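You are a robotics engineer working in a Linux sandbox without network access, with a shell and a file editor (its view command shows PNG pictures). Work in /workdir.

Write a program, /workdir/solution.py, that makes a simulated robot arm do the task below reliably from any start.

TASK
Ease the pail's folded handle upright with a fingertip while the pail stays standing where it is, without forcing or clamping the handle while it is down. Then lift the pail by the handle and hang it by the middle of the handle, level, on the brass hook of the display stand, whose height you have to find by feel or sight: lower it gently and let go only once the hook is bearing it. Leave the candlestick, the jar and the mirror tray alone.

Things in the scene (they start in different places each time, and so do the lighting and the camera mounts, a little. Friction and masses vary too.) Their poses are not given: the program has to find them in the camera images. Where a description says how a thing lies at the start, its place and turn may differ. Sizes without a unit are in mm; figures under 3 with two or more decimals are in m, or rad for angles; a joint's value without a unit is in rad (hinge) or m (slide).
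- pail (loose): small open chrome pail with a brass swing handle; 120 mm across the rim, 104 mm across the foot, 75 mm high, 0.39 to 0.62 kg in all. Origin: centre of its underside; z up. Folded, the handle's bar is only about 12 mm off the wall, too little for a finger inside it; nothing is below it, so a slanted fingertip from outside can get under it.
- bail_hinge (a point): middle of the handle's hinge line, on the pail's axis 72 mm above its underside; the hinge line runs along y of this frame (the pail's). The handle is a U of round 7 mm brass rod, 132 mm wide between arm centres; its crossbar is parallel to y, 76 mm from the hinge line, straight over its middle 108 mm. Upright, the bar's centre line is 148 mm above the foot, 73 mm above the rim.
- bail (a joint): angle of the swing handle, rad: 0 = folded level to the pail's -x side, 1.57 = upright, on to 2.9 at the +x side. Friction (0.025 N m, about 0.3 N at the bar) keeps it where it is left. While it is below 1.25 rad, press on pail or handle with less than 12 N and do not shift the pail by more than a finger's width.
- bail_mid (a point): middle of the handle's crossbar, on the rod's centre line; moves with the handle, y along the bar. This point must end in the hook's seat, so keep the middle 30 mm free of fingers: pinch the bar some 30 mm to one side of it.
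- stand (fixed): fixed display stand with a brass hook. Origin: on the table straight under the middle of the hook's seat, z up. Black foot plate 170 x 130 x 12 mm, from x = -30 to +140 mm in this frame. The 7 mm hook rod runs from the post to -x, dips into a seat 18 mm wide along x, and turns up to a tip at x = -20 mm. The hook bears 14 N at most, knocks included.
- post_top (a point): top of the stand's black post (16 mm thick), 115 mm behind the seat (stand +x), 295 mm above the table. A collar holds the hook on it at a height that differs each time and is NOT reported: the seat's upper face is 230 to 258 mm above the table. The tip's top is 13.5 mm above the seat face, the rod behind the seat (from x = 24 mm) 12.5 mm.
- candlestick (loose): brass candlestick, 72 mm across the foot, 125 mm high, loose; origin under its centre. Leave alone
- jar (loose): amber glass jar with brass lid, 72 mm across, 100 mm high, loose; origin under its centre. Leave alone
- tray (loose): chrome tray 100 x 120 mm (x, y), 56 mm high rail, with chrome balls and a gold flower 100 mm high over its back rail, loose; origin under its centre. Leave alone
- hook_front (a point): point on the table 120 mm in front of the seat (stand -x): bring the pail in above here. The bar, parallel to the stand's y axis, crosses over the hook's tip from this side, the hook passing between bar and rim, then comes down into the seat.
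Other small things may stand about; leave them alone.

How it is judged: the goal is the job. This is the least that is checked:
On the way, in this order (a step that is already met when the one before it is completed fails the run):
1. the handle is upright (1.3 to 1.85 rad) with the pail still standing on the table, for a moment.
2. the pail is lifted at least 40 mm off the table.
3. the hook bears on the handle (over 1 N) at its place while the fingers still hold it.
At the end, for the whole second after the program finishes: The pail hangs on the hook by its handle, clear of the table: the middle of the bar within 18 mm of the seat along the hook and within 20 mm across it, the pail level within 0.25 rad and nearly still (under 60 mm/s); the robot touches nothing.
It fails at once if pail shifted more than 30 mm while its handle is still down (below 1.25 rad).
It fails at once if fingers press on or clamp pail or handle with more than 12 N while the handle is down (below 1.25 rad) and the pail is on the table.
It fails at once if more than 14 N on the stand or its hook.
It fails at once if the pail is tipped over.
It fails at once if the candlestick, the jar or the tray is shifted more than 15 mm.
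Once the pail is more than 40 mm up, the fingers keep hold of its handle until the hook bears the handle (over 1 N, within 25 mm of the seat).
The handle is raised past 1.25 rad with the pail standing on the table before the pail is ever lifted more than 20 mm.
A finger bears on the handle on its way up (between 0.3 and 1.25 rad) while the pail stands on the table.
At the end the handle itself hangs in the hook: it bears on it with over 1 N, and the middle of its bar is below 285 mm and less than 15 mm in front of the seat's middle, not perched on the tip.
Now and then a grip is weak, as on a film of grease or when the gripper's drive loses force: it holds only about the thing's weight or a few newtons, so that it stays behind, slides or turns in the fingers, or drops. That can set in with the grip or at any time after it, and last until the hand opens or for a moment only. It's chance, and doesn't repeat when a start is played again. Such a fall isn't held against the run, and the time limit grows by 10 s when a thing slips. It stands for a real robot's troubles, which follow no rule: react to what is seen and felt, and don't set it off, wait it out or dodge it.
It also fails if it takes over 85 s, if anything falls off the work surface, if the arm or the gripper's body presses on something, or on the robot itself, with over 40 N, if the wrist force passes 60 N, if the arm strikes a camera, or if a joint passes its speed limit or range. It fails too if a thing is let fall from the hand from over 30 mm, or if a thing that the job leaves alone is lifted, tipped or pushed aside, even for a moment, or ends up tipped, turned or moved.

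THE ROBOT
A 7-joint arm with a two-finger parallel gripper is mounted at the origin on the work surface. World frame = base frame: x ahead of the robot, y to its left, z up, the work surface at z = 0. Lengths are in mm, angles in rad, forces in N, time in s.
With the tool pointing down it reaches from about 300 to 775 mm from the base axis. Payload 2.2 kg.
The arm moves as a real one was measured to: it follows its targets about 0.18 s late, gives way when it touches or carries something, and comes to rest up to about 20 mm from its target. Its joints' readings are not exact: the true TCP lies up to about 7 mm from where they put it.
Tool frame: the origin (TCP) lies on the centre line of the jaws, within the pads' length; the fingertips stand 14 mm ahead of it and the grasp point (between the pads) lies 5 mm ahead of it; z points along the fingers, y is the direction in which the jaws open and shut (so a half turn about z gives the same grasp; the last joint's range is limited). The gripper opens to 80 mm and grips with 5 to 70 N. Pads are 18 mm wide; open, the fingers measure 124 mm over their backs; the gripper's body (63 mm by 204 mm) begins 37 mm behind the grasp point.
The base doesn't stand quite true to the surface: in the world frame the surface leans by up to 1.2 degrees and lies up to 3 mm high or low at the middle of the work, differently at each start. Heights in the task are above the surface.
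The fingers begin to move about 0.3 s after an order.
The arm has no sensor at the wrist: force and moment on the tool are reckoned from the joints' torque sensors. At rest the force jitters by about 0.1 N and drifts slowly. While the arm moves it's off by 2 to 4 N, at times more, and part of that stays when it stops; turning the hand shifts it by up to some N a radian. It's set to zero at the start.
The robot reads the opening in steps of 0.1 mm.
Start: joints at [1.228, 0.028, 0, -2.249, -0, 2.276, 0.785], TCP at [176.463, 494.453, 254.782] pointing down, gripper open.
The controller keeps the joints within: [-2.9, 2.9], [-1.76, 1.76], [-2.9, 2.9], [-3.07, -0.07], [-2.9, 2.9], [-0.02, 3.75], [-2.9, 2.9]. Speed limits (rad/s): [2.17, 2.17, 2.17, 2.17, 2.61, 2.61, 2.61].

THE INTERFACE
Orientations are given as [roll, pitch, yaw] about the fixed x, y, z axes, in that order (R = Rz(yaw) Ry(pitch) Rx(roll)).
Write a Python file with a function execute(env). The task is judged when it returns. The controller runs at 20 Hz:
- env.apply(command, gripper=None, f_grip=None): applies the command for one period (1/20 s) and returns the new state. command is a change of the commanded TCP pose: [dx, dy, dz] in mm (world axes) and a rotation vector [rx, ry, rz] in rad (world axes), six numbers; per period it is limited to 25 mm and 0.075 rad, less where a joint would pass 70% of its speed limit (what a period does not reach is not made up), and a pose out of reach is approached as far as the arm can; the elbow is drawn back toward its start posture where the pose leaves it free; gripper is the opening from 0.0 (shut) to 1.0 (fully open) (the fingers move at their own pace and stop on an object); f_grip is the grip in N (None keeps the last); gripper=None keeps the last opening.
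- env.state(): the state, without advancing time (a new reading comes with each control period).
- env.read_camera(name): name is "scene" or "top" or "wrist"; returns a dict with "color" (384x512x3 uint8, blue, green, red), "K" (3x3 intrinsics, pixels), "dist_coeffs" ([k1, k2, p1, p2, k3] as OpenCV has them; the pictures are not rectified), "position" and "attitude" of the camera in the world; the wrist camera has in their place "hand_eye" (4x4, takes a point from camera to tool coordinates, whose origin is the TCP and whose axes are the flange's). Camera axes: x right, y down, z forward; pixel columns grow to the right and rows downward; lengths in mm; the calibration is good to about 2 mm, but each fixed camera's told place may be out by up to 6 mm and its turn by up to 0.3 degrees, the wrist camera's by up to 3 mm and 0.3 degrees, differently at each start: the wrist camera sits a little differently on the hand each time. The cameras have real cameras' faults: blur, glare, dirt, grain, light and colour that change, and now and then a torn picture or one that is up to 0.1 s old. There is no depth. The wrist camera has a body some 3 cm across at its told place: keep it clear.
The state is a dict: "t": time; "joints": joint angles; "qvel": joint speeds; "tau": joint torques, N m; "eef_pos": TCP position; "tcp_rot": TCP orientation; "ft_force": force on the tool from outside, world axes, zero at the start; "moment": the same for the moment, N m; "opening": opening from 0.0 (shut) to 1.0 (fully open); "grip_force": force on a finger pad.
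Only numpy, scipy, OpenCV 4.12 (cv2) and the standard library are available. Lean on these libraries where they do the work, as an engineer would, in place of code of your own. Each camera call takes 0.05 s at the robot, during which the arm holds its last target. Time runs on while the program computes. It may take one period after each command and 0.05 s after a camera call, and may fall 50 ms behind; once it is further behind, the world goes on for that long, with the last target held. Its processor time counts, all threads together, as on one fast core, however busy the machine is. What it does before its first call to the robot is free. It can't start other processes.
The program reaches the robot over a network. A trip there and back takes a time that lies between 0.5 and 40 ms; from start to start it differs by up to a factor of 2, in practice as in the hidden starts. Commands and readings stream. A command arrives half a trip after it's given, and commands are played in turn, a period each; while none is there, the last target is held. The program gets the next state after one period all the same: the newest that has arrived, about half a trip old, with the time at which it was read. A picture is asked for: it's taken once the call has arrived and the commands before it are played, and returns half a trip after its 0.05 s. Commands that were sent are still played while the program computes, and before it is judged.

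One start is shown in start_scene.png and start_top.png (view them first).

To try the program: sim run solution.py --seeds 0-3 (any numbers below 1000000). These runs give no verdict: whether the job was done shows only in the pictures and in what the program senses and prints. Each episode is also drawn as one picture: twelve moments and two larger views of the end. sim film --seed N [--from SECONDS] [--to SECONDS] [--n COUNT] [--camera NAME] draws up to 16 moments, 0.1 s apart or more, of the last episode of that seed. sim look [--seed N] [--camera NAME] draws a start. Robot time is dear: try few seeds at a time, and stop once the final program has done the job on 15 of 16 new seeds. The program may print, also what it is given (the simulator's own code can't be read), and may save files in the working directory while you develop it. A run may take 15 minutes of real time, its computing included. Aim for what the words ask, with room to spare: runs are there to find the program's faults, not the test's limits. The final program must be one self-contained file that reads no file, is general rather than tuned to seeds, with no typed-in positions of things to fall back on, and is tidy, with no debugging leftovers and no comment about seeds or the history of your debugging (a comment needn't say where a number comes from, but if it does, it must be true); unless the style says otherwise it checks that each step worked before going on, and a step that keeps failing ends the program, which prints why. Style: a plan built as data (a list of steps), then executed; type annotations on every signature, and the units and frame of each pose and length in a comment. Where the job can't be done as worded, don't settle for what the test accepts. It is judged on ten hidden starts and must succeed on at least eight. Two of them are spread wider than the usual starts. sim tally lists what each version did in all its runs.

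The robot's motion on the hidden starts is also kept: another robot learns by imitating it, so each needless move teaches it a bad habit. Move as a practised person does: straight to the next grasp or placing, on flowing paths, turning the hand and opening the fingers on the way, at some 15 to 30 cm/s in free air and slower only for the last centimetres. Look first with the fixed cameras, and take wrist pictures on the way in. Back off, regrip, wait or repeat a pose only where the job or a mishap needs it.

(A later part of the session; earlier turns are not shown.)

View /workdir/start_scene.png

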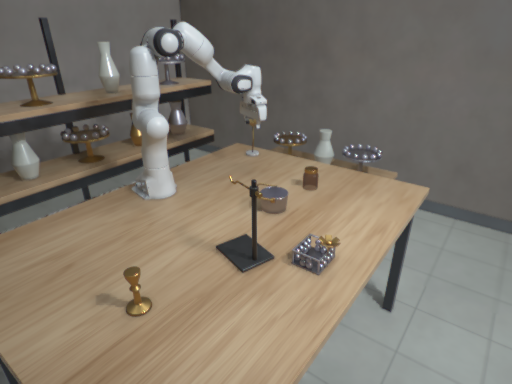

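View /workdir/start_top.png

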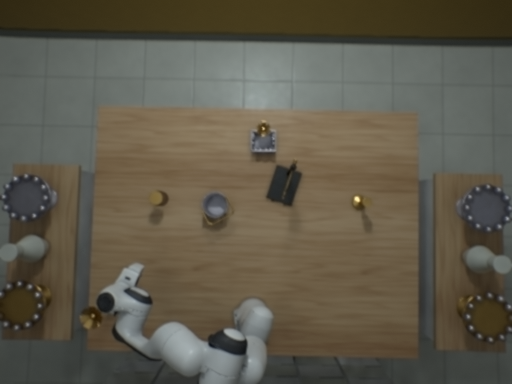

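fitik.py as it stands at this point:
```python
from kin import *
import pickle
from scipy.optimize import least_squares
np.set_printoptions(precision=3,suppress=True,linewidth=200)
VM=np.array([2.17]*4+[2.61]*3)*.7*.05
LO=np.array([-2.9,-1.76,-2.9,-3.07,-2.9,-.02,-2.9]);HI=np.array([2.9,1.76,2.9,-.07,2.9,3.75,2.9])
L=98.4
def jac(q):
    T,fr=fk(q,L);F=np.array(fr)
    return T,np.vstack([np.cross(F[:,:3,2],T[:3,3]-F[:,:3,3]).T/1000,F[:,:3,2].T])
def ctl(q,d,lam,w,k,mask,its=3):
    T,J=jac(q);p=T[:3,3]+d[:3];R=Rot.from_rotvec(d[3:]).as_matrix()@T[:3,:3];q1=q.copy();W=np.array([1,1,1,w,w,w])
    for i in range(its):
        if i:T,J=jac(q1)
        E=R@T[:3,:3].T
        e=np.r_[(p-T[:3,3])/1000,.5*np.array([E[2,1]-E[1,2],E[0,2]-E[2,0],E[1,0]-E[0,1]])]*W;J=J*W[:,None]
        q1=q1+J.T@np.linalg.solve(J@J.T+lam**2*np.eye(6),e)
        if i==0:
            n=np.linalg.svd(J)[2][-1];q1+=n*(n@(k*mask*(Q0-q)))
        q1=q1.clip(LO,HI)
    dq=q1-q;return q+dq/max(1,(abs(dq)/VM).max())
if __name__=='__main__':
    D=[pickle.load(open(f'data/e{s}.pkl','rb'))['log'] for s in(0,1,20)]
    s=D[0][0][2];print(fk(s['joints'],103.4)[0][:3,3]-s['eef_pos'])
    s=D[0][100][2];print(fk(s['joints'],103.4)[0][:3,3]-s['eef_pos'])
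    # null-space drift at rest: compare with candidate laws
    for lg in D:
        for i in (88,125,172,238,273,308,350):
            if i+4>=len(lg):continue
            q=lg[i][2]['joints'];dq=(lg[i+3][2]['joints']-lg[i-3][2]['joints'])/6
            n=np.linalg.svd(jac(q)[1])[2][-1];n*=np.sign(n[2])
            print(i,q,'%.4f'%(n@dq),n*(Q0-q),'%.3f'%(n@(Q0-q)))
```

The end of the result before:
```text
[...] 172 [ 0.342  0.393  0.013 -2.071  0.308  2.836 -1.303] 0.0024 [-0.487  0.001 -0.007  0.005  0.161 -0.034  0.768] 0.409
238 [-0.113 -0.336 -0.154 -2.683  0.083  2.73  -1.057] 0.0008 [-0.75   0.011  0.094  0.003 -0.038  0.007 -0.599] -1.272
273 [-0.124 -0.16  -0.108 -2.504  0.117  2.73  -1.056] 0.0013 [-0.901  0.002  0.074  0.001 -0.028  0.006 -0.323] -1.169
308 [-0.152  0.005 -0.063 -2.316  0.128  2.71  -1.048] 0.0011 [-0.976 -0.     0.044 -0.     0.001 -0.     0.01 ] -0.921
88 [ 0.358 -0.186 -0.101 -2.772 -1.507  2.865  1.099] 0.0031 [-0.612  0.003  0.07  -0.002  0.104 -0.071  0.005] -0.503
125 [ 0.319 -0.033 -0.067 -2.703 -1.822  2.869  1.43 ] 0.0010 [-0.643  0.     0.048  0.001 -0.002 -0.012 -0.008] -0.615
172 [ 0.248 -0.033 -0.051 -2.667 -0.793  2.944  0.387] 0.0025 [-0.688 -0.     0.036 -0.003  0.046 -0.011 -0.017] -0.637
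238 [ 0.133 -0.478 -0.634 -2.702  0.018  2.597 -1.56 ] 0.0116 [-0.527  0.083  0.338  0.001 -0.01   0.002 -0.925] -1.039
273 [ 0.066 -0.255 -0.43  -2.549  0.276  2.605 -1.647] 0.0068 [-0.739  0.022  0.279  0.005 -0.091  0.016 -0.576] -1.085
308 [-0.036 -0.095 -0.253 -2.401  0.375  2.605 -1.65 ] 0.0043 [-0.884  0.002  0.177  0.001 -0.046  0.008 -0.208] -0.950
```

```bash
cd /workdir; sed -i 's/^L=98.4/L=98.6/' fitik.py; cat > fit2.py <<'E'
from fitik import *
from multiprocessing import Pool
D=[pickle.load(open(f'data/e{s}.pkl','rb'))['log'] for s in(0,1,20)]
def cmds(lg):
    P=np.array([l[0] for l in lg]);R=Rot.from_quat([l[1] for l in lg])
    return np.vstack([np.zeros(6),np.c_[np.diff(P,axis=0),(R[1:]*R[:-1].inv()).as_rotvec()]])
C=[cmds(l) for l in D]
def sim(c,*a):
    q=Q0.copy();o=[]
    for d in c:q=ctl(q,d,*a);o.append(q)
    return np.array(o)
def err(a):
    e=[]
    for c,lg in zip(C,D):
        n=250;o=sim(c[:n],*a);m=np.array([l[2]['joints'] for l in lg[:n]]);e.append(np.sqrt(((o[:-4]-m[4:])**2).mean()))
    return np.array(e)
if __name__=='__main__':
    import itertools
    A=[(lam,w,k,np.array(m),its) for lam in(.003,.02,.05) for w in(1,.3) for k in(.02,.05) for m in([0,0,1,0,0,0,0],[0,0,1,0,1,0,0],[0,1,1,1,0,0,0]) for its in (3,10)]
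    E=Pool(4).map(err,A)
    for i in np.argsort([e.sum() for e in E])[:12]:print(A[i],E[i])
E
time OMP_NUM_THREADS=1 python3 fit2.py
```

```text
(0.02, 1, 0.02, array([0, 0, 1, 0, 1, 0, 0]), 10) [0.048 0.027 0.032]
(0.02, 0.3, 0.02, array([0, 0, 1, 0, 1, 0, 0]), 10) [0.053 0.026 0.032]
(0.003, 0.3, 0.02, array([0, 0, 1, 0, 1, 0, 0]), 3) [0.057 0.028 0.032]
(0.003, 0.3, 0.02, array([0, 0, 1, 0, 1, 0, 0]), 10) [0.058 0.028 0.032]
(0.003, 1, 0.02, array([0, 0, 1, 0, 1, 0, 0]), 3) [0.06  0.028 0.032]
(0.003, 1, 0.02, array([0, 0, 1, 0, 1, 0, 0]), 10) [0.06  0.028 0.032]
(0.05, 1, 0.02, array([0, 0, 1, 0, 1, 0, 0]), 10) [0.062 0.026 0.032]
(0.02, 1, 0.02, array([0, 0, 1, 0, 1, 0, 0]), 3) [0.064 0.027 0.032]
(0.02, 0.3, 0.05, array([0, 0, 1, 0, 0, 0, 0]), 10) [0.068 0.14  0.029]
(0.05, 1, 0.05, array([0, 0, 1, 0, 0, 0, 0]), 10) [0.082 0.14  0.029]
(0.02, 0.3, 0.05, array([0, 1, 1, 1, 0, 0, 0]), 10) [0.073 0.138 0.041]
(0.02, 1, 0.05, array([0, 0, 1, 0, 0, 0, 0]), 10) [0.094 0.14  0.029]

real	0m14.720s
user	0m53.909s
sys	0m0.066s
```

```bash
cd /workdir; cat > des.py <<'E'
from fitik import *
from multiprocessing import Pool
from scipy.spatial.transform import Slerp
np.set_printoptions(precision=2,suppress=True,linewidth=200,floatmode='fixed')
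M=np.array([0,0,1,0,1,0,0])
def hand(yaw,t,lean=0): return Rot.from_euler('z',yaw)*Rot.from_euler('y',-t)*Rot.from_euler('x',lean)*Rot.from_euler('xyz',[np.pi,0,np.pi/2])
def run(a):
    x,y,yaw,tilt,lean=a
    W=lambda v:np.array([x,y,0])+Rot.from_euler('z',yaw).apply(v)
    q=Q0.copy();T=fk(q,L)[0];C=[T[:3,3],Rot.from_matrix(T[:3,:3])];out=[]
    def seg(P,R,dur):
        nonlocal q
        p0,sl=C[0],Slerp([0,1],Rot.concatenate([C[1],R]));qs=[q];lost=0
        for t in np.linspace(0,1,int(dur*20))[1:]:
            s=t*t*(3-2*t);p,r=(P(s) if callable(P) else p0+(P-p0)*s),sl(s);T=fk(q,L)[0]
            q=ctl(q,np.r_[p-T[:3,3],(r*Rot.from_matrix(T[:3,:3]).inv()).as_rotvec()],.02,1,.02,M,4);qs.append(q)
            lost=max(lost,np.linalg.norm(fk(q,L)[0][:3,3]-p));C[:]=p,r
        qs=np.array(qs);out.append((abs(np.diff(qs,axis=0)).max()*20,lost))
    seg(W([-95,-30,190]),hand(yaw,.1),3.2)
    seg(W([-85,-30,140]),hand(yaw,tilt,lean),1.3)
    seg(W([-68,-30,85]),hand(yaw,tilt,lean),1);qq=q
    seg(lambda s:W([-76*np.cos(s*1.5)+8,-30,72+76*np.sin(s*1.5)+13*(1-s)]),hand(yaw,.3),2.2)
    return np.array(out),qq
if __name__=='__main__':
  for tilt in (.5,.62):
    A=[(x,y,np.arctan2(y,x)+D,tilt,0) for x,y in[(450,-290),(640,-200),(480,140),(640,250)] for D in (-1,-.7,-.45,-.25,-.1,.1,.25,.45,.7,1) if abs(np.arctan2(y,x)+D)<.75]
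    for a,(o,q) in zip(A,Pool(4).map(run,A)):print(tilt,a[:2],'D %5.2f'%(a[2]-np.arctan2(a[1],a[0])),o[:,0],o[:,1].round(0),q)
E
time OMP_NUM_THREADS=1 python3 des.py
```

```text
0.5 (450, -290) D -0.10 [0.94 1.52 0.51 1.18] [0.00 0.00 0.00 0.00] [-0.13  0.40 -0.56 -2.72 -0.40  3.60 -0.31]
0.5 (450, -290) D  0.10 [0.98 1.83 1.83 1.32] [ 0.00 23.00 22.00  0.00] [ 0.25  0.42 -0.73 -2.45  2.11  2.88 -2.75]
0.5 (450, -290) D  0.25 [1.02 1.83 1.83 1.06] [ 0.00 15.00  7.00  0.00] [ 0.15  0.40 -0.70 -2.45  1.97  2.81 -2.82]
0.5 (450, -290) D  0.45 [1.15 1.83 0.41 0.82] [0.00 6.00 0.00 0.00] [-0.01  0.38 -0.61 -2.43  1.77  2.73 -2.89]
0.5 (450, -290) D  0.70 [1.52 0.57 0.52 0.31] [0.00 0.00 0.00 0.00] [ 1.36 -0.60 -2.25 -2.53 -0.21  3.15 -1.74]
0.5 (450, -290) D  1.00 [1.52 0.42 0.33 0.22] [3.00 0.00 0.00 0.00] [ 1.23 -0.78 -2.15 -2.37 -0.48  2.86 -1.85]
0.5 (640, -200) D -0.25 [0.90 0.85 0.27 0.39] [0.00 0.00 0.00 0.00] [ 0.00  0.54 -0.28 -2.31  0.15  3.31 -0.58]
0.5 (640, -200) D -0.10 [1.03 0.85 0.28 0.41] [0.00 0.00 0.00 0.00] [-0.27  0.53  0.01 -2.29  0.36  3.33 -1.02]
0.5 (640, -200) D  0.10 [1.23 1.11 0.35 0.55] [0.00 0.00 0.00 0.00] [-0.57  0.56  0.33 -2.20  0.85  3.29 -1.78]
0.5 (640, -200) D  0.25 [1.39 1.10 0.30 0.65] [0.00 0.00 0.00 0.00] [-0.50  0.56  0.24 -2.11  1.18  3.14 -2.24]
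0.5 (640, -200) D  0.45 [1.61 0.96 0.25 0.59] [0.00 0.00 0.00 0.00] [-0.42  0.55  0.09 -2.07  1.17  2.94 -2.41]
0.5 (640, -200) D  0.70 [1.83 0.75 0.22 0.47] [1.00 0.00 0.00 0.00] [-0.41  0.58  0.00 -1.99  1.05  2.73 -2.54]
0.5 (640, -200) D  1.00 [1.83 0.53 0.19 0.36] [13.00  0.00  0.00  0.00] [-0.43  0.65 -0.04 -1.84  0.89  2.50 -2.67]
0.5 (480, 140) D -1.00 [0.26 1.10 0.32 0.57] [0.00 0.00 0.00 0.00] [ 0.58  0.22 -0.18 -2.56 -1.27  2.71  1.54]
0.5 (480, 140) D -0.70 [0.31 1.65 0.48 0.87] [0.00 0.00 0.00 0.00] [ 0.39  0.20 -0.10 -2.59 -1.69  2.84  1.56]
0.5 (480, 140) D -0.45 [0.42 1.83 0.63 1.33] [0.00 4.00 0.00 0.00] [ 0.21  0.21 -0.02 -2.55 -2.09  2.95  1.64]
0.5 (480, 140) D -0.25 [0.54 1.83 1.83 1.83] [ 0.00 13.00 10.00  3.00] [ 0.02  0.24  0.13 -2.49 -2.44  3.02  1.73]
0.5 (480, 140) D -0.10 [0.64 1.83 1.83 1.83] [ 0.00 31.00 34.00  9.00] [-0.29  0.29  0.39 -2.46 -2.61  3.05  1.69]
0.5 (480, 140) D  0.10 [0.77 1.52 1.52 1.83] [ 0.00 14.00 12.00 12.00] [ 2.47 -0.48 -2.23 -2.79  0.50  3.65 -1.58]
0.5 (480, 140) D  0.25 [0.87 1.83 1.52 1.06] [ 0.00 22.00  7.00  0.00] [ 2.28 -0.56 -2.08 -2.75  0.60  3.59 -1.92]
0.5 (480, 140) D  0.45 [1.01 1.83 0.49 0.87] [0.00 6.00 0.00 0.00] [ 0.92  0.32 -0.68 -2.53  1.84  2.73 -2.90]
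0.5 (640, 250) D -1.00 [0.23 0.65 0.23 0.33] [0.00 0.00 0.00 0.00] [ 0.94  0.62 -0.48 -2.04 -0.52  2.75  0.88]
0.5 (640, 250) D -0.70 [0.39 0.78 0.27 0.37] [0.00 0.00 0.00 0.00] [ 0.97  0.61 -0.57 -2.16 -0.50  3.01  0.57]
0.5 (640, 250) D -0.45 [0.54 0.73 0.27 0.35] [0.00 0.00 0.00 0.00] [ 0.89  0.60 -0.52 -2.23 -0.29  3.20  0.10]
0.5 (640, 250) D -0.25 [0.68 0.84 0.27 0.39] [0.00 0.00 0.00 0.00] [ 0.66  0.57 -0.30 -2.25 -0.06  3.28 -0.40]
0.5 (640, 250) D -0.10 [0.78 0.86 0.27 0.40] [0.00 0.00 0.00 0.00] [ 0.42  0.56 -0.06 -2.25  0.12  3.30 -0.80]
0.5 (640, 250) D  0.10 [0.92 0.82 0.28 0.39] [0.00 0.00 0.00 0.00] [ 0.12  0.58  0.25 -2.21  0.39  3.27 -1.36]
0.5 (640, 250) D  0.25 [1.02 0.84 0.29 0.37] [0.00 0.00 0.00 0.00] [ 0.00  0.60  0.37 -2.15  0.61  3.20 -1.76]
0.62 (450, -290) D -0.10 [0.94 1.83 0.67 1.52] [ 0.00  8.00 17.00 16.00] [ 0.00  0.52 -0.67 -2.74 -0.34  3.75 -0.27]
0.62 (450, -290) D  0.10 [0.98 1.83 1.52 1.83] [ 0.00 26.00 10.00 27.00] [ 1.60 -0.64 -2.24 -2.71  0.42  3.75 -1.62]
0.62 (450, -290) D  0.25 [1.02 1.83 0.42 1.44] [ 0.00 17.00  0.00  0.00] [ 1.42 -0.71 -2.11 -2.68  0.44  3.69 -1.90]
0.62 (450, -290) D  0.45 [1.15 1.83 0.73 0.72] [ 0.00 13.00  0.00  0.00] [ 0.47  0.66 -1.12 -2.49  2.03  2.33 -2.90]
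0.62 (450, -290) D  0.70 [1.52 0.69 0.44 0.41] [0.00 0.00 0.00 0.00] [ 1.25 -0.72 -2.17 -2.55 -0.12  3.23 -1.91]
0.62 (450, -290) D  1.00 [1.52 0.54 0.30 0.28] [3.00 0.00 0.00 0.00] [ 1.15 -0.87 -2.11 -2.38 -0.40  2.90 -1.99]
0.62 (640, -200) D -0.25 [0.90 1.08 0.27 0.52] [0.00 0.00 0.00 0.00] [ 0.06  0.59 -0.32 -2.34  0.13  3.49 -0.53]
0.62 (640, -200) D -0.10 [1.03 1.50 0.29 0.55] [0.00 0.00 0.00 0.00] [-0.37  0.57  0.11 -2.33  0.31  3.53 -1.01]
0.62 (640, -200) D  0.10 [1.23 1.83 1.83 1.83] [0.00 8.00 8.00 0.00] [-0.13  0.57 -0.13 -2.00  2.12  3.05 -2.90]
0.62 (640, -200) D  0.25 [1.39 1.83 0.40 1.37] [0.00 1.00 0.00 0.00] [-0.36  0.56  0.08 -2.02  1.89  3.03 -2.90]
0.62 (640, -200) D  0.45 [1.61 1.46 0.26 0.92] [0.00 0.00 0.00 0.00] [-0.44  0.56  0.10 -2.03  1.57  2.90 -2.80]
0.62 (640, -200) D  0.70 [1.83 1.04 0.23 0.66] [1.00 0.00 0.00 0.00] [-0.47  0.59  0.05 -1.98  1.29  2.71 -2.78]
0.62 (640, -200) D  1.00 [1.83 0.71 0.19 0.47] [13.00  0.00  0.00  0.00] [-0.49  0.66  0.00 -1.84  1.04  2.47 -2.82]
0.62 (480, 140) D -1.00 [0.26 1.34 0.29 0.70] [0.00 0.00 0.00 0.00] [ 0.60  0.23 -0.14 -2.55 -1.40  2.60  1.70]
0.62 (480, 140) D -0.70 [0.31 1.83 0.40 1.04] [0.00 1.00 0.00 0.00] [ 0.39  0.20 -0.05 -2.60 -1.85  2.72  1.76]
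0.62 (480, 140) D -0.45 [0.42 1.83 1.69 1.60] [0.00 9.00 0.00 0.00] [ 0.24  0.20  0.02 -2.58 -2.28  2.82  1.87]
0.62 (480, 140) D -0.25 [0.54 1.83 1.83 1.83] [ 0.00 21.00 18.00  9.00] [ 0.13  0.21  0.08 -2.54 -2.66  2.89  2.02]
0.62 (480, 140) D -0.10 [0.64 1.60 1.52 1.83] [ 0.00 45.00 73.00 50.00] [-1.88 -0.42  2.06 -2.87 -0.38  3.68 -0.27]
0.62 (480, 140) D  0.10 [0.77 1.52 1.52 1.83] [ 0.00 23.00 21.00 20.00] [ 2.44 -0.58 -2.27 -2.82  0.29  3.75 -1.50]
0.62 (480, 140) D  0.25 [0.87 1.78 1.37 1.37] [ 0.00 25.00  1.00  1.00] [ 2.18 -0.73 -2.06 -2.78  0.42  3.75 -1.91]
0.62 (480, 140) D  0.45 [1.01 1.83 1.83 0.62] [0.00 9.00 1.00 0.00] [ 1.49  0.75 -1.26 -2.60  2.09  2.21 -2.90]
0.62 (640, 250) D -1.00 [0.23 0.88 0.24 0.46] [0.00 0.00 0.00 0.00] [ 1.05  0.66 -0.58 -2.04 -0.68  2.75  1.07]
0.62 (640, 250) D -0.70 [0.39 1.15 0.30 0.54] [0.00 0.00 0.00 0.00] [ 1.15  0.70 -0.77 -2.17 -0.66  3.10  0.81]
0.62 (640, 250) D -0.45 [0.54 1.18 0.26 0.51] [0.00 0.00 0.00 0.00] [ 1.09  0.71 -0.72 -2.26 -0.31  3.35  0.23]
0.62 (640, 250) D -0.25 [0.68 1.05 0.27 0.52] [0.00 0.00 0.00 0.00] [ 0.78  0.63 -0.41 -2.29 -0.05  3.46 -0.34]
0.62 (640, 250) D -0.10 [0.78 1.10 0.28 0.54] [0.00 0.00 0.00 0.00] [ 0.41  0.59 -0.05 -2.28  0.10  3.49 -0.79]
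0.62 (640, 250) D  0.10 [0.92 1.52 0.28 0.55] [0.00 0.00 0.00 0.00] [-0.08  0.65  0.46 -2.24  0.37  3.47 -1.44]
0.62 (640, 250) D  0.25 [1.02 1.52 0.31 0.78] [0.00 0.00 0.00 0.00] [-0.29  0.72  0.70 -2.16  0.71  3.40 -2.01]

real	0m2.856s
user	0m9.026s
sys	0m0.114s
```

```bash
cd /workdir; cat > des2.py <<'E'
from fitik import *
from multiprocessing import Pool
from scipy.spatial.transform import Slerp
np.set_printoptions(precision=2,suppress=True,linewidth=200,floatmode='fixed')
M=np.array([0,0,1,0,1,0,0])
def hand(yaw,t,lean=0): return Rot.from_euler('z',yaw)*Rot.from_euler('y',-t)*Rot.from_euler('x',lean)*Rot.from_euler('xyz',[np.pi,0,np.pi/2])
def run(a):
    x,y,yaw,tilt,lean=a
    W=lambda v:np.array([x,y,0])+Rot.from_euler('z',yaw).apply(v)
    q=Q0.copy();T=fk(q,L)[0];C=[T[:3,3],Rot.from_matrix(T[:3,:3])];out=[];allq=[]
    def seg(P,R,dur):
        nonlocal q
        p0,sl=C[0],Slerp([0,1],Rot.concatenate([C[1],R]));qs=[q];lost=0
        for t in np.linspace(0,1,int(dur*20))[1:]:
            s=t*t*(3-2*t);p,r=(P(s) if callable(P) else p0+(P-p0)*s),sl(s);T=fk(q,L)[0]
            q=ctl(q,np.r_[p-T[:3,3],(r*Rot.from_matrix(T[:3,:3]).inv()).as_rotvec()],.02,1,.02,M,3);qs.append(q)
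            lost=max(lost,np.linalg.norm(fk(q,L)[0][:3,3]-p));C[:]=p,r
        qs=np.array(qs);out.append((abs(np.diff(qs,axis=0)).max()*20,lost));allq.append(qs)
    seg(W([-75,-30,190]),hand(yaw,.1),3.2)
    seg(W([-85,-30,130]),hand(yaw,tilt,lean),1.3)
    seg(W([-68,-30,85]),hand(yaw,tilt,lean),1);qq=q
    seg(lambda s:W([-76*np.cos(s*1.5)+8,-30,72+76*np.sin(s*1.5)+13*(1-s)]),hand(yaw,.25),2.2)
    Q=np.vstack(allq[1:]);o=np.array(out)
    return o,qq,np.minimum(Q-LO,HI-Q).min(),abs(np.diff(Q,axis=0)).sum()
if __name__=='__main__':
    leans=np.arange(-.5,.51,.1)
    print(leans)
    for tilt in(.45,.55):
      for x,y in[(450,-290),(530,-220),(640,-200),(480,140),(430,245),(640,250)]:
        for yaw in(-.65,-.4,-.2,0,.2,.4,.65):
            R=Pool(4).map(run,[(x,y,yaw,tilt,l) for l in leans])
            D=yaw-np.arctan2(y,x-70)
            print(tilt,x,y,'%5.2f D %5.2f pl %5.2f'%(yaw,D,-np.arctan(np.sin(tilt)*np.tan(D))),' '.join('%4.1f%s'%(r[3],'L' if r[2]<.08 else 'S' if r[0][1:,1].max()>1 else ' ') for r in R))
E
time OMP_NUM_THREADS=1 python3 des2.py
```

```text
[-0.50 -0.40 -0.30 -0.20 -0.10 -0.00  0.10  0.20  0.30  0.40  0.50]
0.45 450 -290 -0.65 D  0.00 pl -0.00  9.6S  9.9S 10.7S 12.4S  9.8S  6.5S 10.6S  9.9S  9.6S  9.6S  9.7S
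0.45 450 -290 -0.40 D  0.25 pl -0.11 13.5S 14.9S 10.2S  6.2  11.5L  9.6S  8.8S  8.3S  8.1S  8.1S  8.3S
0.45 450 -290 -0.20 D  0.45 pl -0.21  9.2S  7.4   7.3S 10.8L  9.4L  8.5S  7.7   7.3   7.3   7.4   7.7 
0.45 450 -290  0.00 D  0.65 pl -0.32  8.7L 11.4L 10.6L  9.5L  7.9L  7.1L  6.5   6.3   6.4   6.7   7.1 
0.45 450 -290  0.20 D  0.85 pl -0.46 12.3L 10.1L  7.5   5.8   4.5   3.7   3.4   3.2   3.3   3.8   4.4 
0.45 450 -290  0.40 D  1.05 pl -0.65  9.8L  7.5   5.9   4.5   3.6   3.1   2.8   2.8   3.3   3.8   4.5 
0.45 450 -290  0.65 D  1.30 pl -1.01  7.0   5.6   4.3   3.5   2.9   2.5   2.4   2.8   3.4   4.0   4.7 
0.45 530 -220 -0.65 D -0.20 pl  0.09  7.8   7.9   8.4   8.8   7.6   4.6   7.7S 11.9S 10.7S 10.4S 10.3S
0.45 530 -220 -0.40 D  0.05 pl -0.02 11.0S 10.2   8.7   6.4   4.5  13.3S  9.8S  9.0S  8.7S  8.5S  8.6S
0.45 530 -220 -0.20 D  0.25 pl -0.11  9.2   7.7   5.7   5.3  11.9L  9.2   8.2   7.6   7.3   7.3   7.5 
0.45 530 -220  0.00 D  0.45 pl -0.21  6.5   5.9   7.7S 10.7L  8.9   7.6   6.8   6.4   6.3   6.4   6.7 
0.45 530 -220  0.20 D  0.65 pl -0.32  8.1L 11.7L 10.6L  8.7L  7.4L  6.4   5.7   5.4   5.5   5.7   6.1 
0.45 530 -220  0.40 D  0.85 pl -0.46 11.5L 11.0L 10.2L  7.6L  6.2L  5.3   4.8   4.8   5.0   5.3   5.7 
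0.45 530 -220  0.65 D  1.10 pl -0.70 11.6L 11.5L 10.1L  7.8L  5.4L  4.3L  4.1   4.3   4.6   5.0   5.5 
0.45 640 -200 -0.65 D -0.31 pl  0.14  6.4   6.2   6.0   5.6   4.8   3.6   4.2   7.0  10.7  11.4S 10.9S
0.45 640 -200 -0.40 D -0.06 pl  0.03  7.5   6.9   6.1   4.9   3.6   4.6   6.9   8.6   8.6   8.5   8.5 
0.45 640 -200 -0.20 D  0.14 pl -0.06  7.5   6.5   5.2   3.9   4.6   6.4   7.2   7.2   7.0   7.0   7.1 
0.45 640 -200  0.00 D  0.34 pl -0.15  6.6   5.1   4.2   5.0   6.2   6.5   6.3   6.0   5.8   5.8   6.0 
0.45 640 -200  0.20 D  0.54 pl -0.25  5.0   5.0   6.0   6.6   6.3   5.8   5.3   4.9   4.8   5.0   5.4 
0.45 640 -200  0.40 D  0.74 pl -0.38  7.1   7.9   7.7   6.5   5.7   5.0   4.4   4.1   4.2   4.6   5.1 
0.45 640 -200  0.65 D  0.99 pl -0.58 10.5L  9.1L  6.9L  5.7   4.8   4.0   3.5   3.5   3.9   4.4   5.0 
0.45 480 140 -0.65 D -0.98 pl  0.57  4.6   4.4   4.2   4.2   4.5   5.3   6.5   8.1S 10.1S 12.2S 14.0L
0.45 480 140 -0.40 D -0.73 pl  0.37  5.4   5.3   5.2   5.4   6.0   7.0   8.6S 10.9S 13.7S 15.8L  9.9L
0.45 480 140 -0.20 D -0.53 pl  0.25  6.4   6.3   6.4   6.8   7.6   8.9S 11.2S 14.1S  6.0L 13.6L 13.8L
0.45 480 140  0.00 D -0.33 pl  0.15  7.7   7.7   8.0   8.5S  9.6S 11.7S 14.3S 13.2L 12.9L 13.3L 13.9L
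0.45 480 140  0.20 D -0.13 pl  0.06  9.3S  9.5S 10.0S 10.9S 12.7S 15.0S 12.2L 12.5L 11.2S 11.0S 11.0S
0.45 480 140  0.40 D  0.07 pl -0.03 11.4S 11.8S 12.7S 14.3S  6.6S 10.7S  9.9S  9.3S  9.0S  8.9S  9.0S
0.45 480 140  0.65 D  0.32 pl -0.14 15.0S 14.0L 12.3L 10.9L  9.8L  8.5L  7.7S  7.1   7.0   7.0   7.2 
0.45 430 245 -0.65 D -1.25 pl  0.91  4.3   3.9   3.7   3.6   3.7   4.1   5.0   6.3   7.7S  9.3S 10.8S
0.45 430 245 -0.40 D -1.00 pl  0.59  4.8   4.5   4.3   4.4   4.7   5.4   6.6   8.2S 10.1S 12.2S 14.0L
0.45 430 245 -0.20 D -0.80 pl  0.42  5.4   5.2   5.1   5.3   5.8   6.8   8.2S 10.3S 12.9S 15.2L 10.6L
0.45 430 245  0.00 D -0.60 pl  0.29  6.3   6.2   6.3   6.6   7.3   8.5S 10.6S 13.3S  9.0L 14.3L 13.9L
0.45 430 245  0.20 D -0.40 pl  0.18  7.5   7.5   7.7   8.2   9.2S 11.0S 13.7S  9.5L 12.9L 13.3L 13.9L
0.45 430 245  0.40 D -0.20 pl  0.09  9.1S  9.2S  9.6S 10.4S 11.9S 14.2S 12.4L 12.2L 11.6S 11.3S 11.3S
0.45 430 245  0.65 D  0.05 pl -0.02 11.5S 11.9S 12.8S 14.4S  6.8S 10.7L  9.8S  9.2S  8.8S  8.7S  8.8S
0.45 640 250 -0.65 D -1.06 pl  0.66  4.5   3.9   3.5   3.2   3.3   3.9   4.5   5.1   5.6   5.6   5.2 
0.45 640 250 -0.40 D -0.81 pl  0.43  4.7   4.3   4.0   4.0   4.4   4.8   4.9   4.7   4.0   4.2   6.3 
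0.45 640 250 -0.20 D -0.61 pl  0.30  5.2   5.0   4.9   5.1   5.2   5.0   4.4   3.3   4.7   7.4  10.1S
0.45 640 250  0.00 D -0.41 pl  0.19  6.2   6.1   6.1   6.0   5.5   4.4   3.0   4.8   7.4  10.1  12.8S
0.45 640 250  0.20 D -0.21 pl  0.09  7.6   7.4   7.0   6.1   4.7   2.9   4.5   6.8   8.7   9.7   9.6 
0.45 640 250  0.40 D -0.01 pl  0.01  8.8   8.0   6.7   5.1   3.2   4.1   5.9   7.2   7.6   7.6   7.7 
0.45 640 250  0.65 D  0.24 pl -0.10  8.4   6.8   4.9   3.3   4.3   5.5   6.0   6.0   5.9   5.9   6.0 
0.55 450 -290 -0.65 D  0.00 pl -0.00 10.8S 11.3S 12.3S 14.1S 11.6L  6.3L 11.9L 11.1S 10.8S 10.6S 10.7S
0.55 450 -290 -0.40 D  0.25 pl -0.13 15.4S 13.5L 10.4L  7.3L 11.5L 10.3L  9.7L  9.2S  9.0S  8.9S  9.0S
0.55 450 -290 -0.20 D  0.45 pl -0.25  8.9L  8.4L 12.0L 11.0L 10.1L  9.0L  8.6L  8.2S  8.1   8.1   8.3 
0.55 450 -290  0.00 D  0.65 pl -0.38 11.9L 11.3L 10.8L 10.2L  9.2L  7.6L  7.4L  7.1L  7.1   7.3   7.5 
0.55 450 -290  0.20 D  0.85 pl -0.54 10.7L  9.6L  7.6   6.1   5.1   4.5   4.0   3.7   3.7   4.1   4.6 
0.55 450 -290  0.40 D  1.05 pl -0.74  9.2L  7.3   5.9   4.8   4.1   3.6   3.2   3.1   3.5   4.1   4.7 
0.55 450 -290  0.65 D  1.30 pl -1.09  6.6   5.4   4.5   3.8   3.3   2.9   2.7   3.1   3.7   4.3   4.9 
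0.55 530 -220 -0.65 D -0.20 pl  0.11  9.0S  9.5S 10.7S 12.0S  9.6   6.4   6.5S 13.8S 12.5S 11.6S 11.3S
0.55 530 -220 -0.40 D  0.05 pl -0.02 12.4S 11.2S  9.4   6.9   5.3  13.1L 11.4L 10.2S  9.7S  9.5S  9.4S
0.55 530 -220 -0.20 D  0.25 pl -0.13  9.5   7.6   5.9   8.1S 11.6L 10.2L  9.3S  8.7S  8.3   8.2   8.2 
0.55 530 -220  0.00 D  0.45 pl -0.24  6.7L  7.2L 12.1L 10.9L  9.7L  8.5L  7.8   7.3   7.1   7.1   7.3 
0.55 530 -220  0.20 D  0.65 pl -0.38 12.2L 11.6L 10.9L 10.1L  8.0L  7.2L  6.6L  6.2   6.2   6.3   6.6 
0.55 530 -220  0.40 D  0.85 pl -0.53 11.4L 11.0L 10.6L  9.0L  7.3L  6.2L  5.6L  5.4   5.5   5.8   6.1 
0.55 530 -220  0.65 D  1.10 pl -0.79 11.5L 11.4L  8.5L  9.7L  7.4L  5.5L  4.8L  4.8L  5.1   5.4   5.9 
0.55 640 -200 -0.65 D -0.31 pl  0.17  7.3   7.3   7.1   6.7   5.8   4.4   4.4   7.3  11.3S 13.8S 12.7S
0.55 640 -200 -0.40 D -0.06 pl  0.03  8.3   7.7   6.7   5.4   4.0   5.7   9.1S 12.1S 10.4S  9.9S  9.6S
0.55 640 -200 -0.20 D  0.14 pl -0.07  7.9   6.7   5.2   4.4   6.4   9.7  10.2   9.0   8.4   8.1   8.1 
0.55 640 -200  0.00 D  0.34 pl -0.18  6.2   5.0   5.3   7.6  10.4   9.1   8.0   7.3   6.9   6.8   6.8 
0.55 640 -200  0.20 D  0.54 pl -0.30  5.8   7.5S  9.6S 10.9L  8.5   7.3   6.5   6.0   5.7   5.7   6.0 
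0.55 640 -200  0.40 D  0.74 pl -0.44 10.5L 12.0S 10.7L  8.4L  7.0   6.1   5.4   5.0   4.9   5.1   5.5 
0.55 640 -200  0.65 D  0.99 pl -0.67 13.0L 11.0L  9.0L  6.6L  5.6   4.8   4.2   4.1   4.4   4.8   5.4 
0.55 480 140 -0.65 D -0.98 pl  0.66  5.2   5.0   4.9   5.0   5.4   6.0   7.0   8.3S  9.8S 11.4S 13.0L
0.55 480 140 -0.40 D -0.73 pl  0.44  6.1   6.0   6.1   6.4   7.0   7.9S  9.3S 11.0S 13.1S 15.1L 13.7L
0.55 480 140 -0.20 D -0.53 pl  0.30  7.2   7.2   7.4   7.9   8.7S 10.0S 11.8S 14.3S 16.2L 10.6L 13.7L
0.55 480 140  0.00 D -0.33 pl  0.18  8.6S  8.7S  9.1S  9.8S 11.0S 12.9S 15.6S  5.9L 13.1L 13.6L 14.2L
0.55 480 140  0.20 D -0.13 pl  0.07 10.3S 10.7S 11.4S 12.5S 14.5S 16.8S 13.0L 12.8L 13.2L 13.7L 14.5L
0.55 480 140  0.40 D  0.07 pl -0.04 12.6S 13.3S 14.6S 14.4L  8.7L 12.5L 11.4L 10.7L 10.2S 10.0S 10.0S
0.55 480 140  0.65 D  0.32 pl -0.17 12.8L 12.4L  9.7L 11.3L 10.6L  9.8L  8.5L  8.2L  7.9S  7.9S  8.0 
0.55 430 245 -0.65 D -1.25 pl  1.00  4.8   4.5   4.4   4.3   4.4   4.8   5.5   6.5   7.6S  8.9S 10.2S
0.55 430 245 -0.40 D -1.00 pl  0.68  5.3   5.2   5.1   5.2   5.5   6.2   7.1   8.4S  9.9S 11.5S 13.0S
0.55 430 245 -0.20 D -0.80 pl  0.49  6.1   5.9   6.0   6.2   6.8   7.6   8.9S 10.5S 12.4S 14.4L 16.4L
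0.55 430 245  0.00 D -0.60 pl  0.34  7.1   7.1   7.2   7.6   8.3S  9.5S 11.2S 13.4S 15.7L  9.0L 14.4L
0.55 430 245  0.20 D -0.40 pl  0.22  8.4   8.5S  8.8S  9.4S 10.5S 12.2S 14.6S  7.9L 13.4L 13.4L 14.3L
0.55 430 245  0.40 D -0.20 pl  0.10 10.1S 10.3S 10.9S 11.9S 13.6S 15.9S 10.5L 12.8L 13.2L 13.9L 17.5L
0.55 430 245  0.65 D  0.05 pl -0.03 12.8S 13.4S 14.7S 15.3L  9.9L 12.4L 10.9L 10.5L 10.0S  9.8S  9.7S
0.55 640 250 -0.65 D -1.06 pl  0.75  4.9   4.4   4.1   3.9   4.2   4.9   5.7   6.6   7.2   7.4   7.1 
0.55 640 250 -0.40 D -0.81 pl  0.50  5.2   5.0   4.9   5.1   5.7   6.3   6.7   6.6   5.8   4.7   5.1 
0.55 640 250 -0.20 D -0.61 pl  0.35  6.0   5.9   6.0   6.5   6.8   6.8   6.1   4.8   4.0   6.5   9.3S
0.55 640 250  0.00 D -0.41 pl  0.23  7.2   7.3   7.6   7.6   7.0   5.9   4.1   4.6   7.6  10.5S 13.0S
0.55 640 250  0.20 D -0.21 pl  0.11  9.0   8.9   8.3   7.3   5.7   3.6   5.0   7.9  10.6S 13.2S 11.5S
0.55 640 250  0.40 D -0.01 pl  0.01  9.8   8.9   7.5   5.6   3.5   5.3   7.7   9.6   9.9   9.3   9.0 
0.55 640 250  0.65 D  0.24 pl -0.13  8.6   6.8   4.6   4.2   6.2   7.7   8.1   7.7   7.2   7.0   6.9 

real	0m29.705s
user	1m40.649s
sys	0m2.065s
```

```bash
cd /workdir; cat > des3.py <<'E'
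import des2
from des2 import *
import re
src=open('des2.py').read().split("if __name__")[0].replace("[-68,-30,85]","[-58,-30,72]").replace("[-75,-30,190]","[-65,-30,190]").replace("[-85,-30,130]","[-70,-30,120]").replace("72+76*np.sin(s*1.5)+13*(1-s)","72+76*np.sin(s*1.5)").replace("+8,-30","+18-10*s,-30")
exec(src)
T=[.15,.2,.25,.3,.35,.4,.45];print(T)
for x,y in[(430,-290),(530,-220),(640,-200),(480,140),(430,245),(420,120),(640,250)]:
    for yaw in(-.65,-.4,-.2,0,.2,.4,.65):
        R=Pool(4).map(run,[(x,y,yaw,l,0) for l in T])
        D=yaw-np.arctan2(y,x-70)
        print(x,y,'%5.2f D %5.2f'%(yaw,D),' '.join('%4.1f%s(%.2f %5.2f)'%(r[3],'L' if r[2]<.08 else 'S' if r[0][1:,1].max()>1 else ' ',r[1][5],r[1][4]) for r in R))
E
time OMP_NUM_THREADS=1 python3 des3.py
```

```text
[0.15, 0.2, 0.25, 0.3, 0.35, 0.4, 0.45]
430 -290 -0.65 D  0.03  4.6 (3.01  0.52)  5.4 (3.09  0.59)  6.5 (3.18  0.67)  7.9 (3.27  0.75) 10.2S(3.39  0.87) 13.6S(3.54  0.93) 14.9L(3.07  2.31)
430 -290 -0.40 D  0.28  4.9 (2.94  0.71)  5.8 (3.00  0.87)  6.9 (3.04  1.09)  8.2 (3.05  1.36)  9.0S(3.02  1.63)  9.5S(2.97  1.84) 10.0S(2.91  1.99)
430 -290 -0.20 D  0.48  5.0 (2.88  0.79)  5.7 (2.91  0.94)  6.5 (2.93  1.12)  7.2 (2.93  1.31)  7.9 (2.91  1.50)  8.5 (2.88  1.66)  8.9L(2.82  1.79)
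430 -290  0.00 D  0.68  4.7 (2.80  0.82)  5.2 (2.82  0.95)  5.8 (2.83  1.09)  6.3 (2.82  1.23)  6.8 (2.80  1.36)  7.3 (2.78  1.49)  7.7L(2.74  1.60)
430 -290  0.20 D  0.88  3.5 (2.73 -0.84)  3.6 (2.80 -0.78)  3.6 (2.87 -0.71)  3.6 (2.94 -0.62)  3.6 (3.00 -0.53)  3.7 (3.04 -0.44)  3.9 (3.08 -0.37)
430 -290  0.40 D  1.08  2.9 (2.64 -0.85)  2.9 (2.70 -0.80)  2.9 (2.75 -0.74)  2.9 (2.80 -0.68)  2.9 (2.84 -0.62)  3.0 (2.88 -0.56)  3.2 (2.90 -0.50)
430 -290  0.65 D  1.33  2.5 (2.53 -0.88)  2.4 (2.57 -0.83)  2.3 (2.60 -0.78)  2.3 (2.62 -0.73)  2.4 (2.65 -0.68)  2.5 (2.66 -0.64)  2.6 (2.67 -0.60)
530 -220 -0.65 D -0.20  3.0 (2.94  0.29)  3.3 (3.02  0.28)  3.5 (3.10  0.25)  3.6 (3.18  0.20)  3.7 (3.26  0.14)  3.8 (3.34  0.08)  4.0 (3.42  0.04)
530 -220 -0.40 D  0.05  3.3 (2.92  0.45)  3.8 (3.00  0.50)  4.5 (3.08  0.56)  5.4 (3.16  0.64)  6.7 (3.25  0.72)  8.4 (3.36  0.79) 10.7S(3.48  0.85)
530 -220 -0.20 D  0.25  3.4 (2.88  0.54)  4.0 (2.94  0.64)  4.8 (3.01  0.76)  5.9 (3.07  0.92)  7.4 (3.11  1.16)  8.9 (3.12  1.50)  9.6 (3.06  1.79)
530 -220  0.00 D  0.45  3.3 (2.82  0.61)  3.8 (2.87  0.71)  4.6 (2.92  0.84)  5.4 (2.95  1.00)  6.4 (2.97  1.18)  7.2 (2.96  1.38)  7.9 (2.94  1.57)
530 -220  0.20 D  0.65  3.2 (2.76  0.63)  3.6 (2.80  0.74)  4.2 (2.82  0.85)  4.8 (2.84  0.98)  5.4 (2.84  1.12)  6.1 (2.84  1.26)  6.6 (2.82  1.39)
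530 -220  0.40 D  0.85  3.0 (2.70  0.64)  3.4 (2.72  0.73)  3.8 (2.73  0.83)  4.2 (2.73  0.93)  4.7 (2.73  1.03)  5.1 (2.72  1.13)  5.5 (2.70  1.23)
530 -220  0.65 D  1.10  2.7 (2.61  0.62)  3.0 (2.62  0.70)  3.3 (2.61  0.77)  3.6 (2.60  0.85)  3.9 (2.59  0.92)  4.2 (2.57  0.99)  4.5L(2.55  1.06)
640 -200 -0.65 D -0.31  2.0 (2.78  0.22)  2.2 (2.85  0.20)  2.4 (2.92  0.19)  2.6 (3.00  0.17)  2.8 (3.07  0.15)  3.0 (3.15  0.14)  3.3 (3.22  0.12)
640 -200 -0.40 D -0.06  2.2 (2.77  0.30)  2.5 (2.85  0.31)  2.8 (2.93  0.33)  3.1 (3.01  0.35)  3.6 (3.09  0.36)  4.1 (3.17  0.37)  4.6 (3.25  0.38)
640 -200 -0.20 D  0.14  2.3 (2.75  0.36)  2.6 (2.82  0.40)  3.0 (2.90  0.44)  3.6 (2.97  0.49)  4.3 (3.05  0.54)  5.1 (3.13  0.60)  6.2 (3.21  0.66)
640 -200  0.00 D  0.34  2.3 (2.71  0.41)  2.7 (2.77  0.46)  3.1 (2.84  0.52)  3.7 (2.90  0.59)  4.5 (2.96  0.67)  5.4 (3.02  0.77)  6.5 (3.08  0.90)
640 -200  0.20 D  0.54  2.3 (2.66  0.43)  2.7 (2.71  0.49)  3.1 (2.76  0.56)  3.6 (2.81  0.64)  4.3 (2.85  0.73)  5.0 (2.89  0.83)  5.8 (2.92  0.95)
640 -200  0.40 D  0.74  2.2 (2.59  0.45)  2.6 (2.63  0.51)  2.9 (2.67  0.57)  3.4 (2.70  0.65)  3.9 (2.73  0.73)  4.5 (2.75  0.82)  5.0 (2.76  0.91)
640 -200  0.65 D  0.99  2.1 (2.51  0.44)  2.4 (2.53  0.50)  2.7 (2.55  0.56)  3.0 (2.56  0.62)  3.3 (2.57  0.69)  3.7 (2.58  0.75)  4.1 (2.58  0.82)
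480 140 -0.65 D -0.98  2.1 (2.94 -0.32)  2.4 (2.95 -0.52)  3.3 (2.95 -0.72)  4.1 (2.93 -0.91)  4.8 (2.90 -1.07)  5.3 (2.87 -1.21)  5.6 (2.82 -1.31)
480 140 -0.40 D -0.73  2.2 (3.00 -0.28)  2.8 (3.04 -0.52)  4.1 (3.06 -0.80)  5.4 (3.05 -1.10)  6.4 (3.02 -1.35)  7.0 (2.98 -1.54)  7.4 (2.93 -1.67)
480 140 -0.20 D -0.53  2.4 (3.05 -0.16)  2.7 (3.11 -0.39)  4.4 (3.15 -0.72)  6.7 (3.17 -1.18)  8.1 (3.12 -1.61)  8.9S(3.06 -1.84)  9.5S(3.01 -1.99)
480 140  0.00 D -0.33  2.8 (3.07  0.04)  2.9 (3.15 -0.10)  3.4 (3.22 -0.34)  6.0 (3.30 -0.74) 11.4S(3.20 -1.94) 11.8S(3.12 -2.15) 12.4S(3.06 -2.31)
480 140  0.20 D -0.13  3.4 (3.06  0.28)  3.9 (3.15  0.30)  4.4 (3.23  0.28)  4.7 (3.32  0.20)  4.5 (3.41  0.08)  4.0S(3.49 -0.05)  4.5 (3.58 -0.16)
480 140  0.40 D  0.07  3.6 (3.03  0.47)  4.8 (3.10  0.64)  6.5 (3.16  0.91)  8.9 (3.18  1.40)  9.8S(3.11  1.80) 10.4S(3.04  2.02) 11.0L(2.97  2.17)
480 140  0.65 D  0.32  3.6 (2.96  0.60)  4.6 (3.00  0.80)  5.8 (3.03  1.05)  6.9 (3.02  1.31)  7.7 (2.99  1.55)  8.2S(2.95  1.73)  8.6L(2.89  1.87)
430 245 -0.65 D -1.25  1.9 (2.87 -0.35)  2.2 (2.86 -0.50)  2.8 (2.84 -0.65)  3.3 (2.82 -0.78)  3.7 (2.78 -0.88)  4.1 (2.75 -0.98)  4.4 (2.70 -1.05)
430 245 -0.40 D -1.00  2.1 (2.94 -0.38)  2.7 (2.95 -0.59)  3.6 (2.95 -0.79)  4.3 (2.93 -0.98)  4.9 (2.89 -1.14)  5.4 (2.86 -1.27)  5.7 (2.81 -1.37)
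430 245 -0.20 D -0.80  2.2 (3.00 -0.36)  3.0 (3.02 -0.61)  4.3 (3.03 -0.89)  5.4 (3.02 -1.15)  6.2 (2.98 -1.36)  6.7 (2.94 -1.52)  7.1 (2.89 -1.65)
430 245  0.00 D -0.60  2.2 (3.04 -0.26)  3.1 (3.09 -0.53)  4.9 (3.13 -0.89)  6.7 (3.12 -1.30)  7.7 (3.08 -1.61)  8.4S(3.02 -1.81)  9.0S(2.97 -1.95)
430 245  0.20 D -0.40  2.4 (3.07 -0.07)  2.6 (3.15 -0.26)  4.3 (3.22 -0.58)  8.0 (3.29 -1.16) 10.1S(3.16 -1.90) 10.9S(3.09 -2.11) 11.6S(3.04 -2.26)
430 245  0.40 D -0.20  2.9 (3.08  0.17)  3.2 (3.16  0.15)  3.2 (3.24  0.07)  3.0 (3.33 -0.10)  5.3 (3.42 -0.34)  8.9S(3.54 -0.60) 15.2S(3.07 -2.48)
430 245  0.65 D  0.05  3.3 (3.04  0.43)  4.5 (3.11  0.61)  6.4 (3.17  0.91)  8.8 (3.18  1.44)  9.7S(3.11  1.82) 10.4S(3.04  2.03) 10.9L(2.96  2.16)
420 120 -0.65 D -0.98  2.9 (2.99 -0.64)  3.9 (2.97 -0.90)  4.7 (2.95 -1.09)  5.3 (2.91 -1.25)  5.7 (2.87 -1.36)  6.1 (2.82 -1.45)  6.4 (2.77 -1.52)
420 120 -0.40 D -0.73  3.3 (3.06 -0.70)  4.8 (3.05 -1.06)  6.0 (3.03 -1.34)  6.8 (2.99 -1.54)  7.4 (2.95 -1.68)  7.9 (2.91 -1.79)  8.4S(2.86 -1.87)
420 120 -0.20 D -0.53  3.3 (3.11 -0.62)  5.6 (3.12 -1.13)  7.2 (3.09 -1.52)  8.3 (3.06 -1.77)  9.2S(3.02 -1.94)  9.9S(2.97 -2.08) 10.4S(2.93 -2.18)
420 120  0.00 D -0.33  3.0 (3.16 -0.27)  5.7 (3.21 -0.95)  8.7 (3.17 -1.68) 10.3S(3.12 -1.99) 11.5S(3.07 -2.20) 12.4S(3.03 -2.36) 13.0S(2.99 -2.49)
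420 120  0.20 D -0.13  5.0 (3.16  0.36)  5.8S(3.25  0.30)  4.7 (3.34 -0.36) 13.6S(3.15 -2.09)  8.8L(3.53  0.32)  8.1L(3.62  0.25)  8.2L(3.72  0.22)
420 120  0.40 D  0.07  5.9 (3.10  0.80)  8.2S(3.10  1.27) 10.6S(3.24  0.31) 10.7S(3.41  0.43) 10.8L(3.50  0.44) 11.4L(3.60  0.43) 11.6L(3.69  0.41)
420 120  0.65 D  0.32  5.4 (3.01  0.90)  6.9 (3.00  1.22)  8.6 (2.94  1.48) 10.4S(3.32  0.47)  9.9S(3.39  0.47)  9.8S(3.47  0.44)  9.9S(3.54  0.40)
640 250 -0.65 D -1.06  1.4 (2.62 -0.05)  1.6 (2.65 -0.11)  1.9 (2.68 -0.17)  2.4 (2.70 -0.22)  2.9 (2.72 -0.28)  3.4 (2.74 -0.34)  3.9 (2.75 -0.40)
640 250 -0.40 D -0.81  1.5 (2.69 -0.03)  1.7 (2.74 -0.08)  2.1 (2.78 -0.14)  2.6 (2.83 -0.19)  3.3 (2.87 -0.25)  3.9 (2.91 -0.31)  4.6 (2.95 -0.37)
640 250 -0.20 D -0.61  1.5 (2.73  0.00)  1.7 (2.79 -0.04)  2.1 (2.85 -0.08)  2.6 (2.91 -0.13)  3.3 (2.97 -0.18)  4.0 (3.03 -0.23)  4.7 (3.08 -0.27)
640 250  0.00 D -0.41  1.5 (2.75  0.05)  1.7 (2.82  0.02)  2.0 (2.90 -0.01)  2.4 (2.97 -0.04)  2.9 (3.04 -0.07)  3.5 (3.11 -0.09)  4.1 (3.18 -0.11)
640 250  0.20 D -0.21  1.5 (2.76  0.10)  1.7 (2.84  0.09)  1.9 (2.91  0.08)  2.1 (2.99  0.08)  2.3 (3.07  0.07)  2.6 (3.15  0.06)  2.8 (3.22  0.06)
640 250  0.40 D -0.01  1.6 (2.75  0.14)  1.8 (2.82  0.16)  2.2 (2.90  0.18)  2.5 (2.98  0.19)  3.0 (3.06  0.21)  3.4 (3.14  0.23)  3.9 (3.22  0.24)
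640 250  0.65 D  0.24  1.6 (2.71  0.19)  2.0 (2.78  0.23)  2.4 (2.85  0.27)  3.0 (2.92  0.31)  3.6 (2.99  0.36)  4.4 (3.06  0.41)  5.2 (3.13  0.46)

real	0m13.427s
user	0m40.949s
sys	0m1.272s
```

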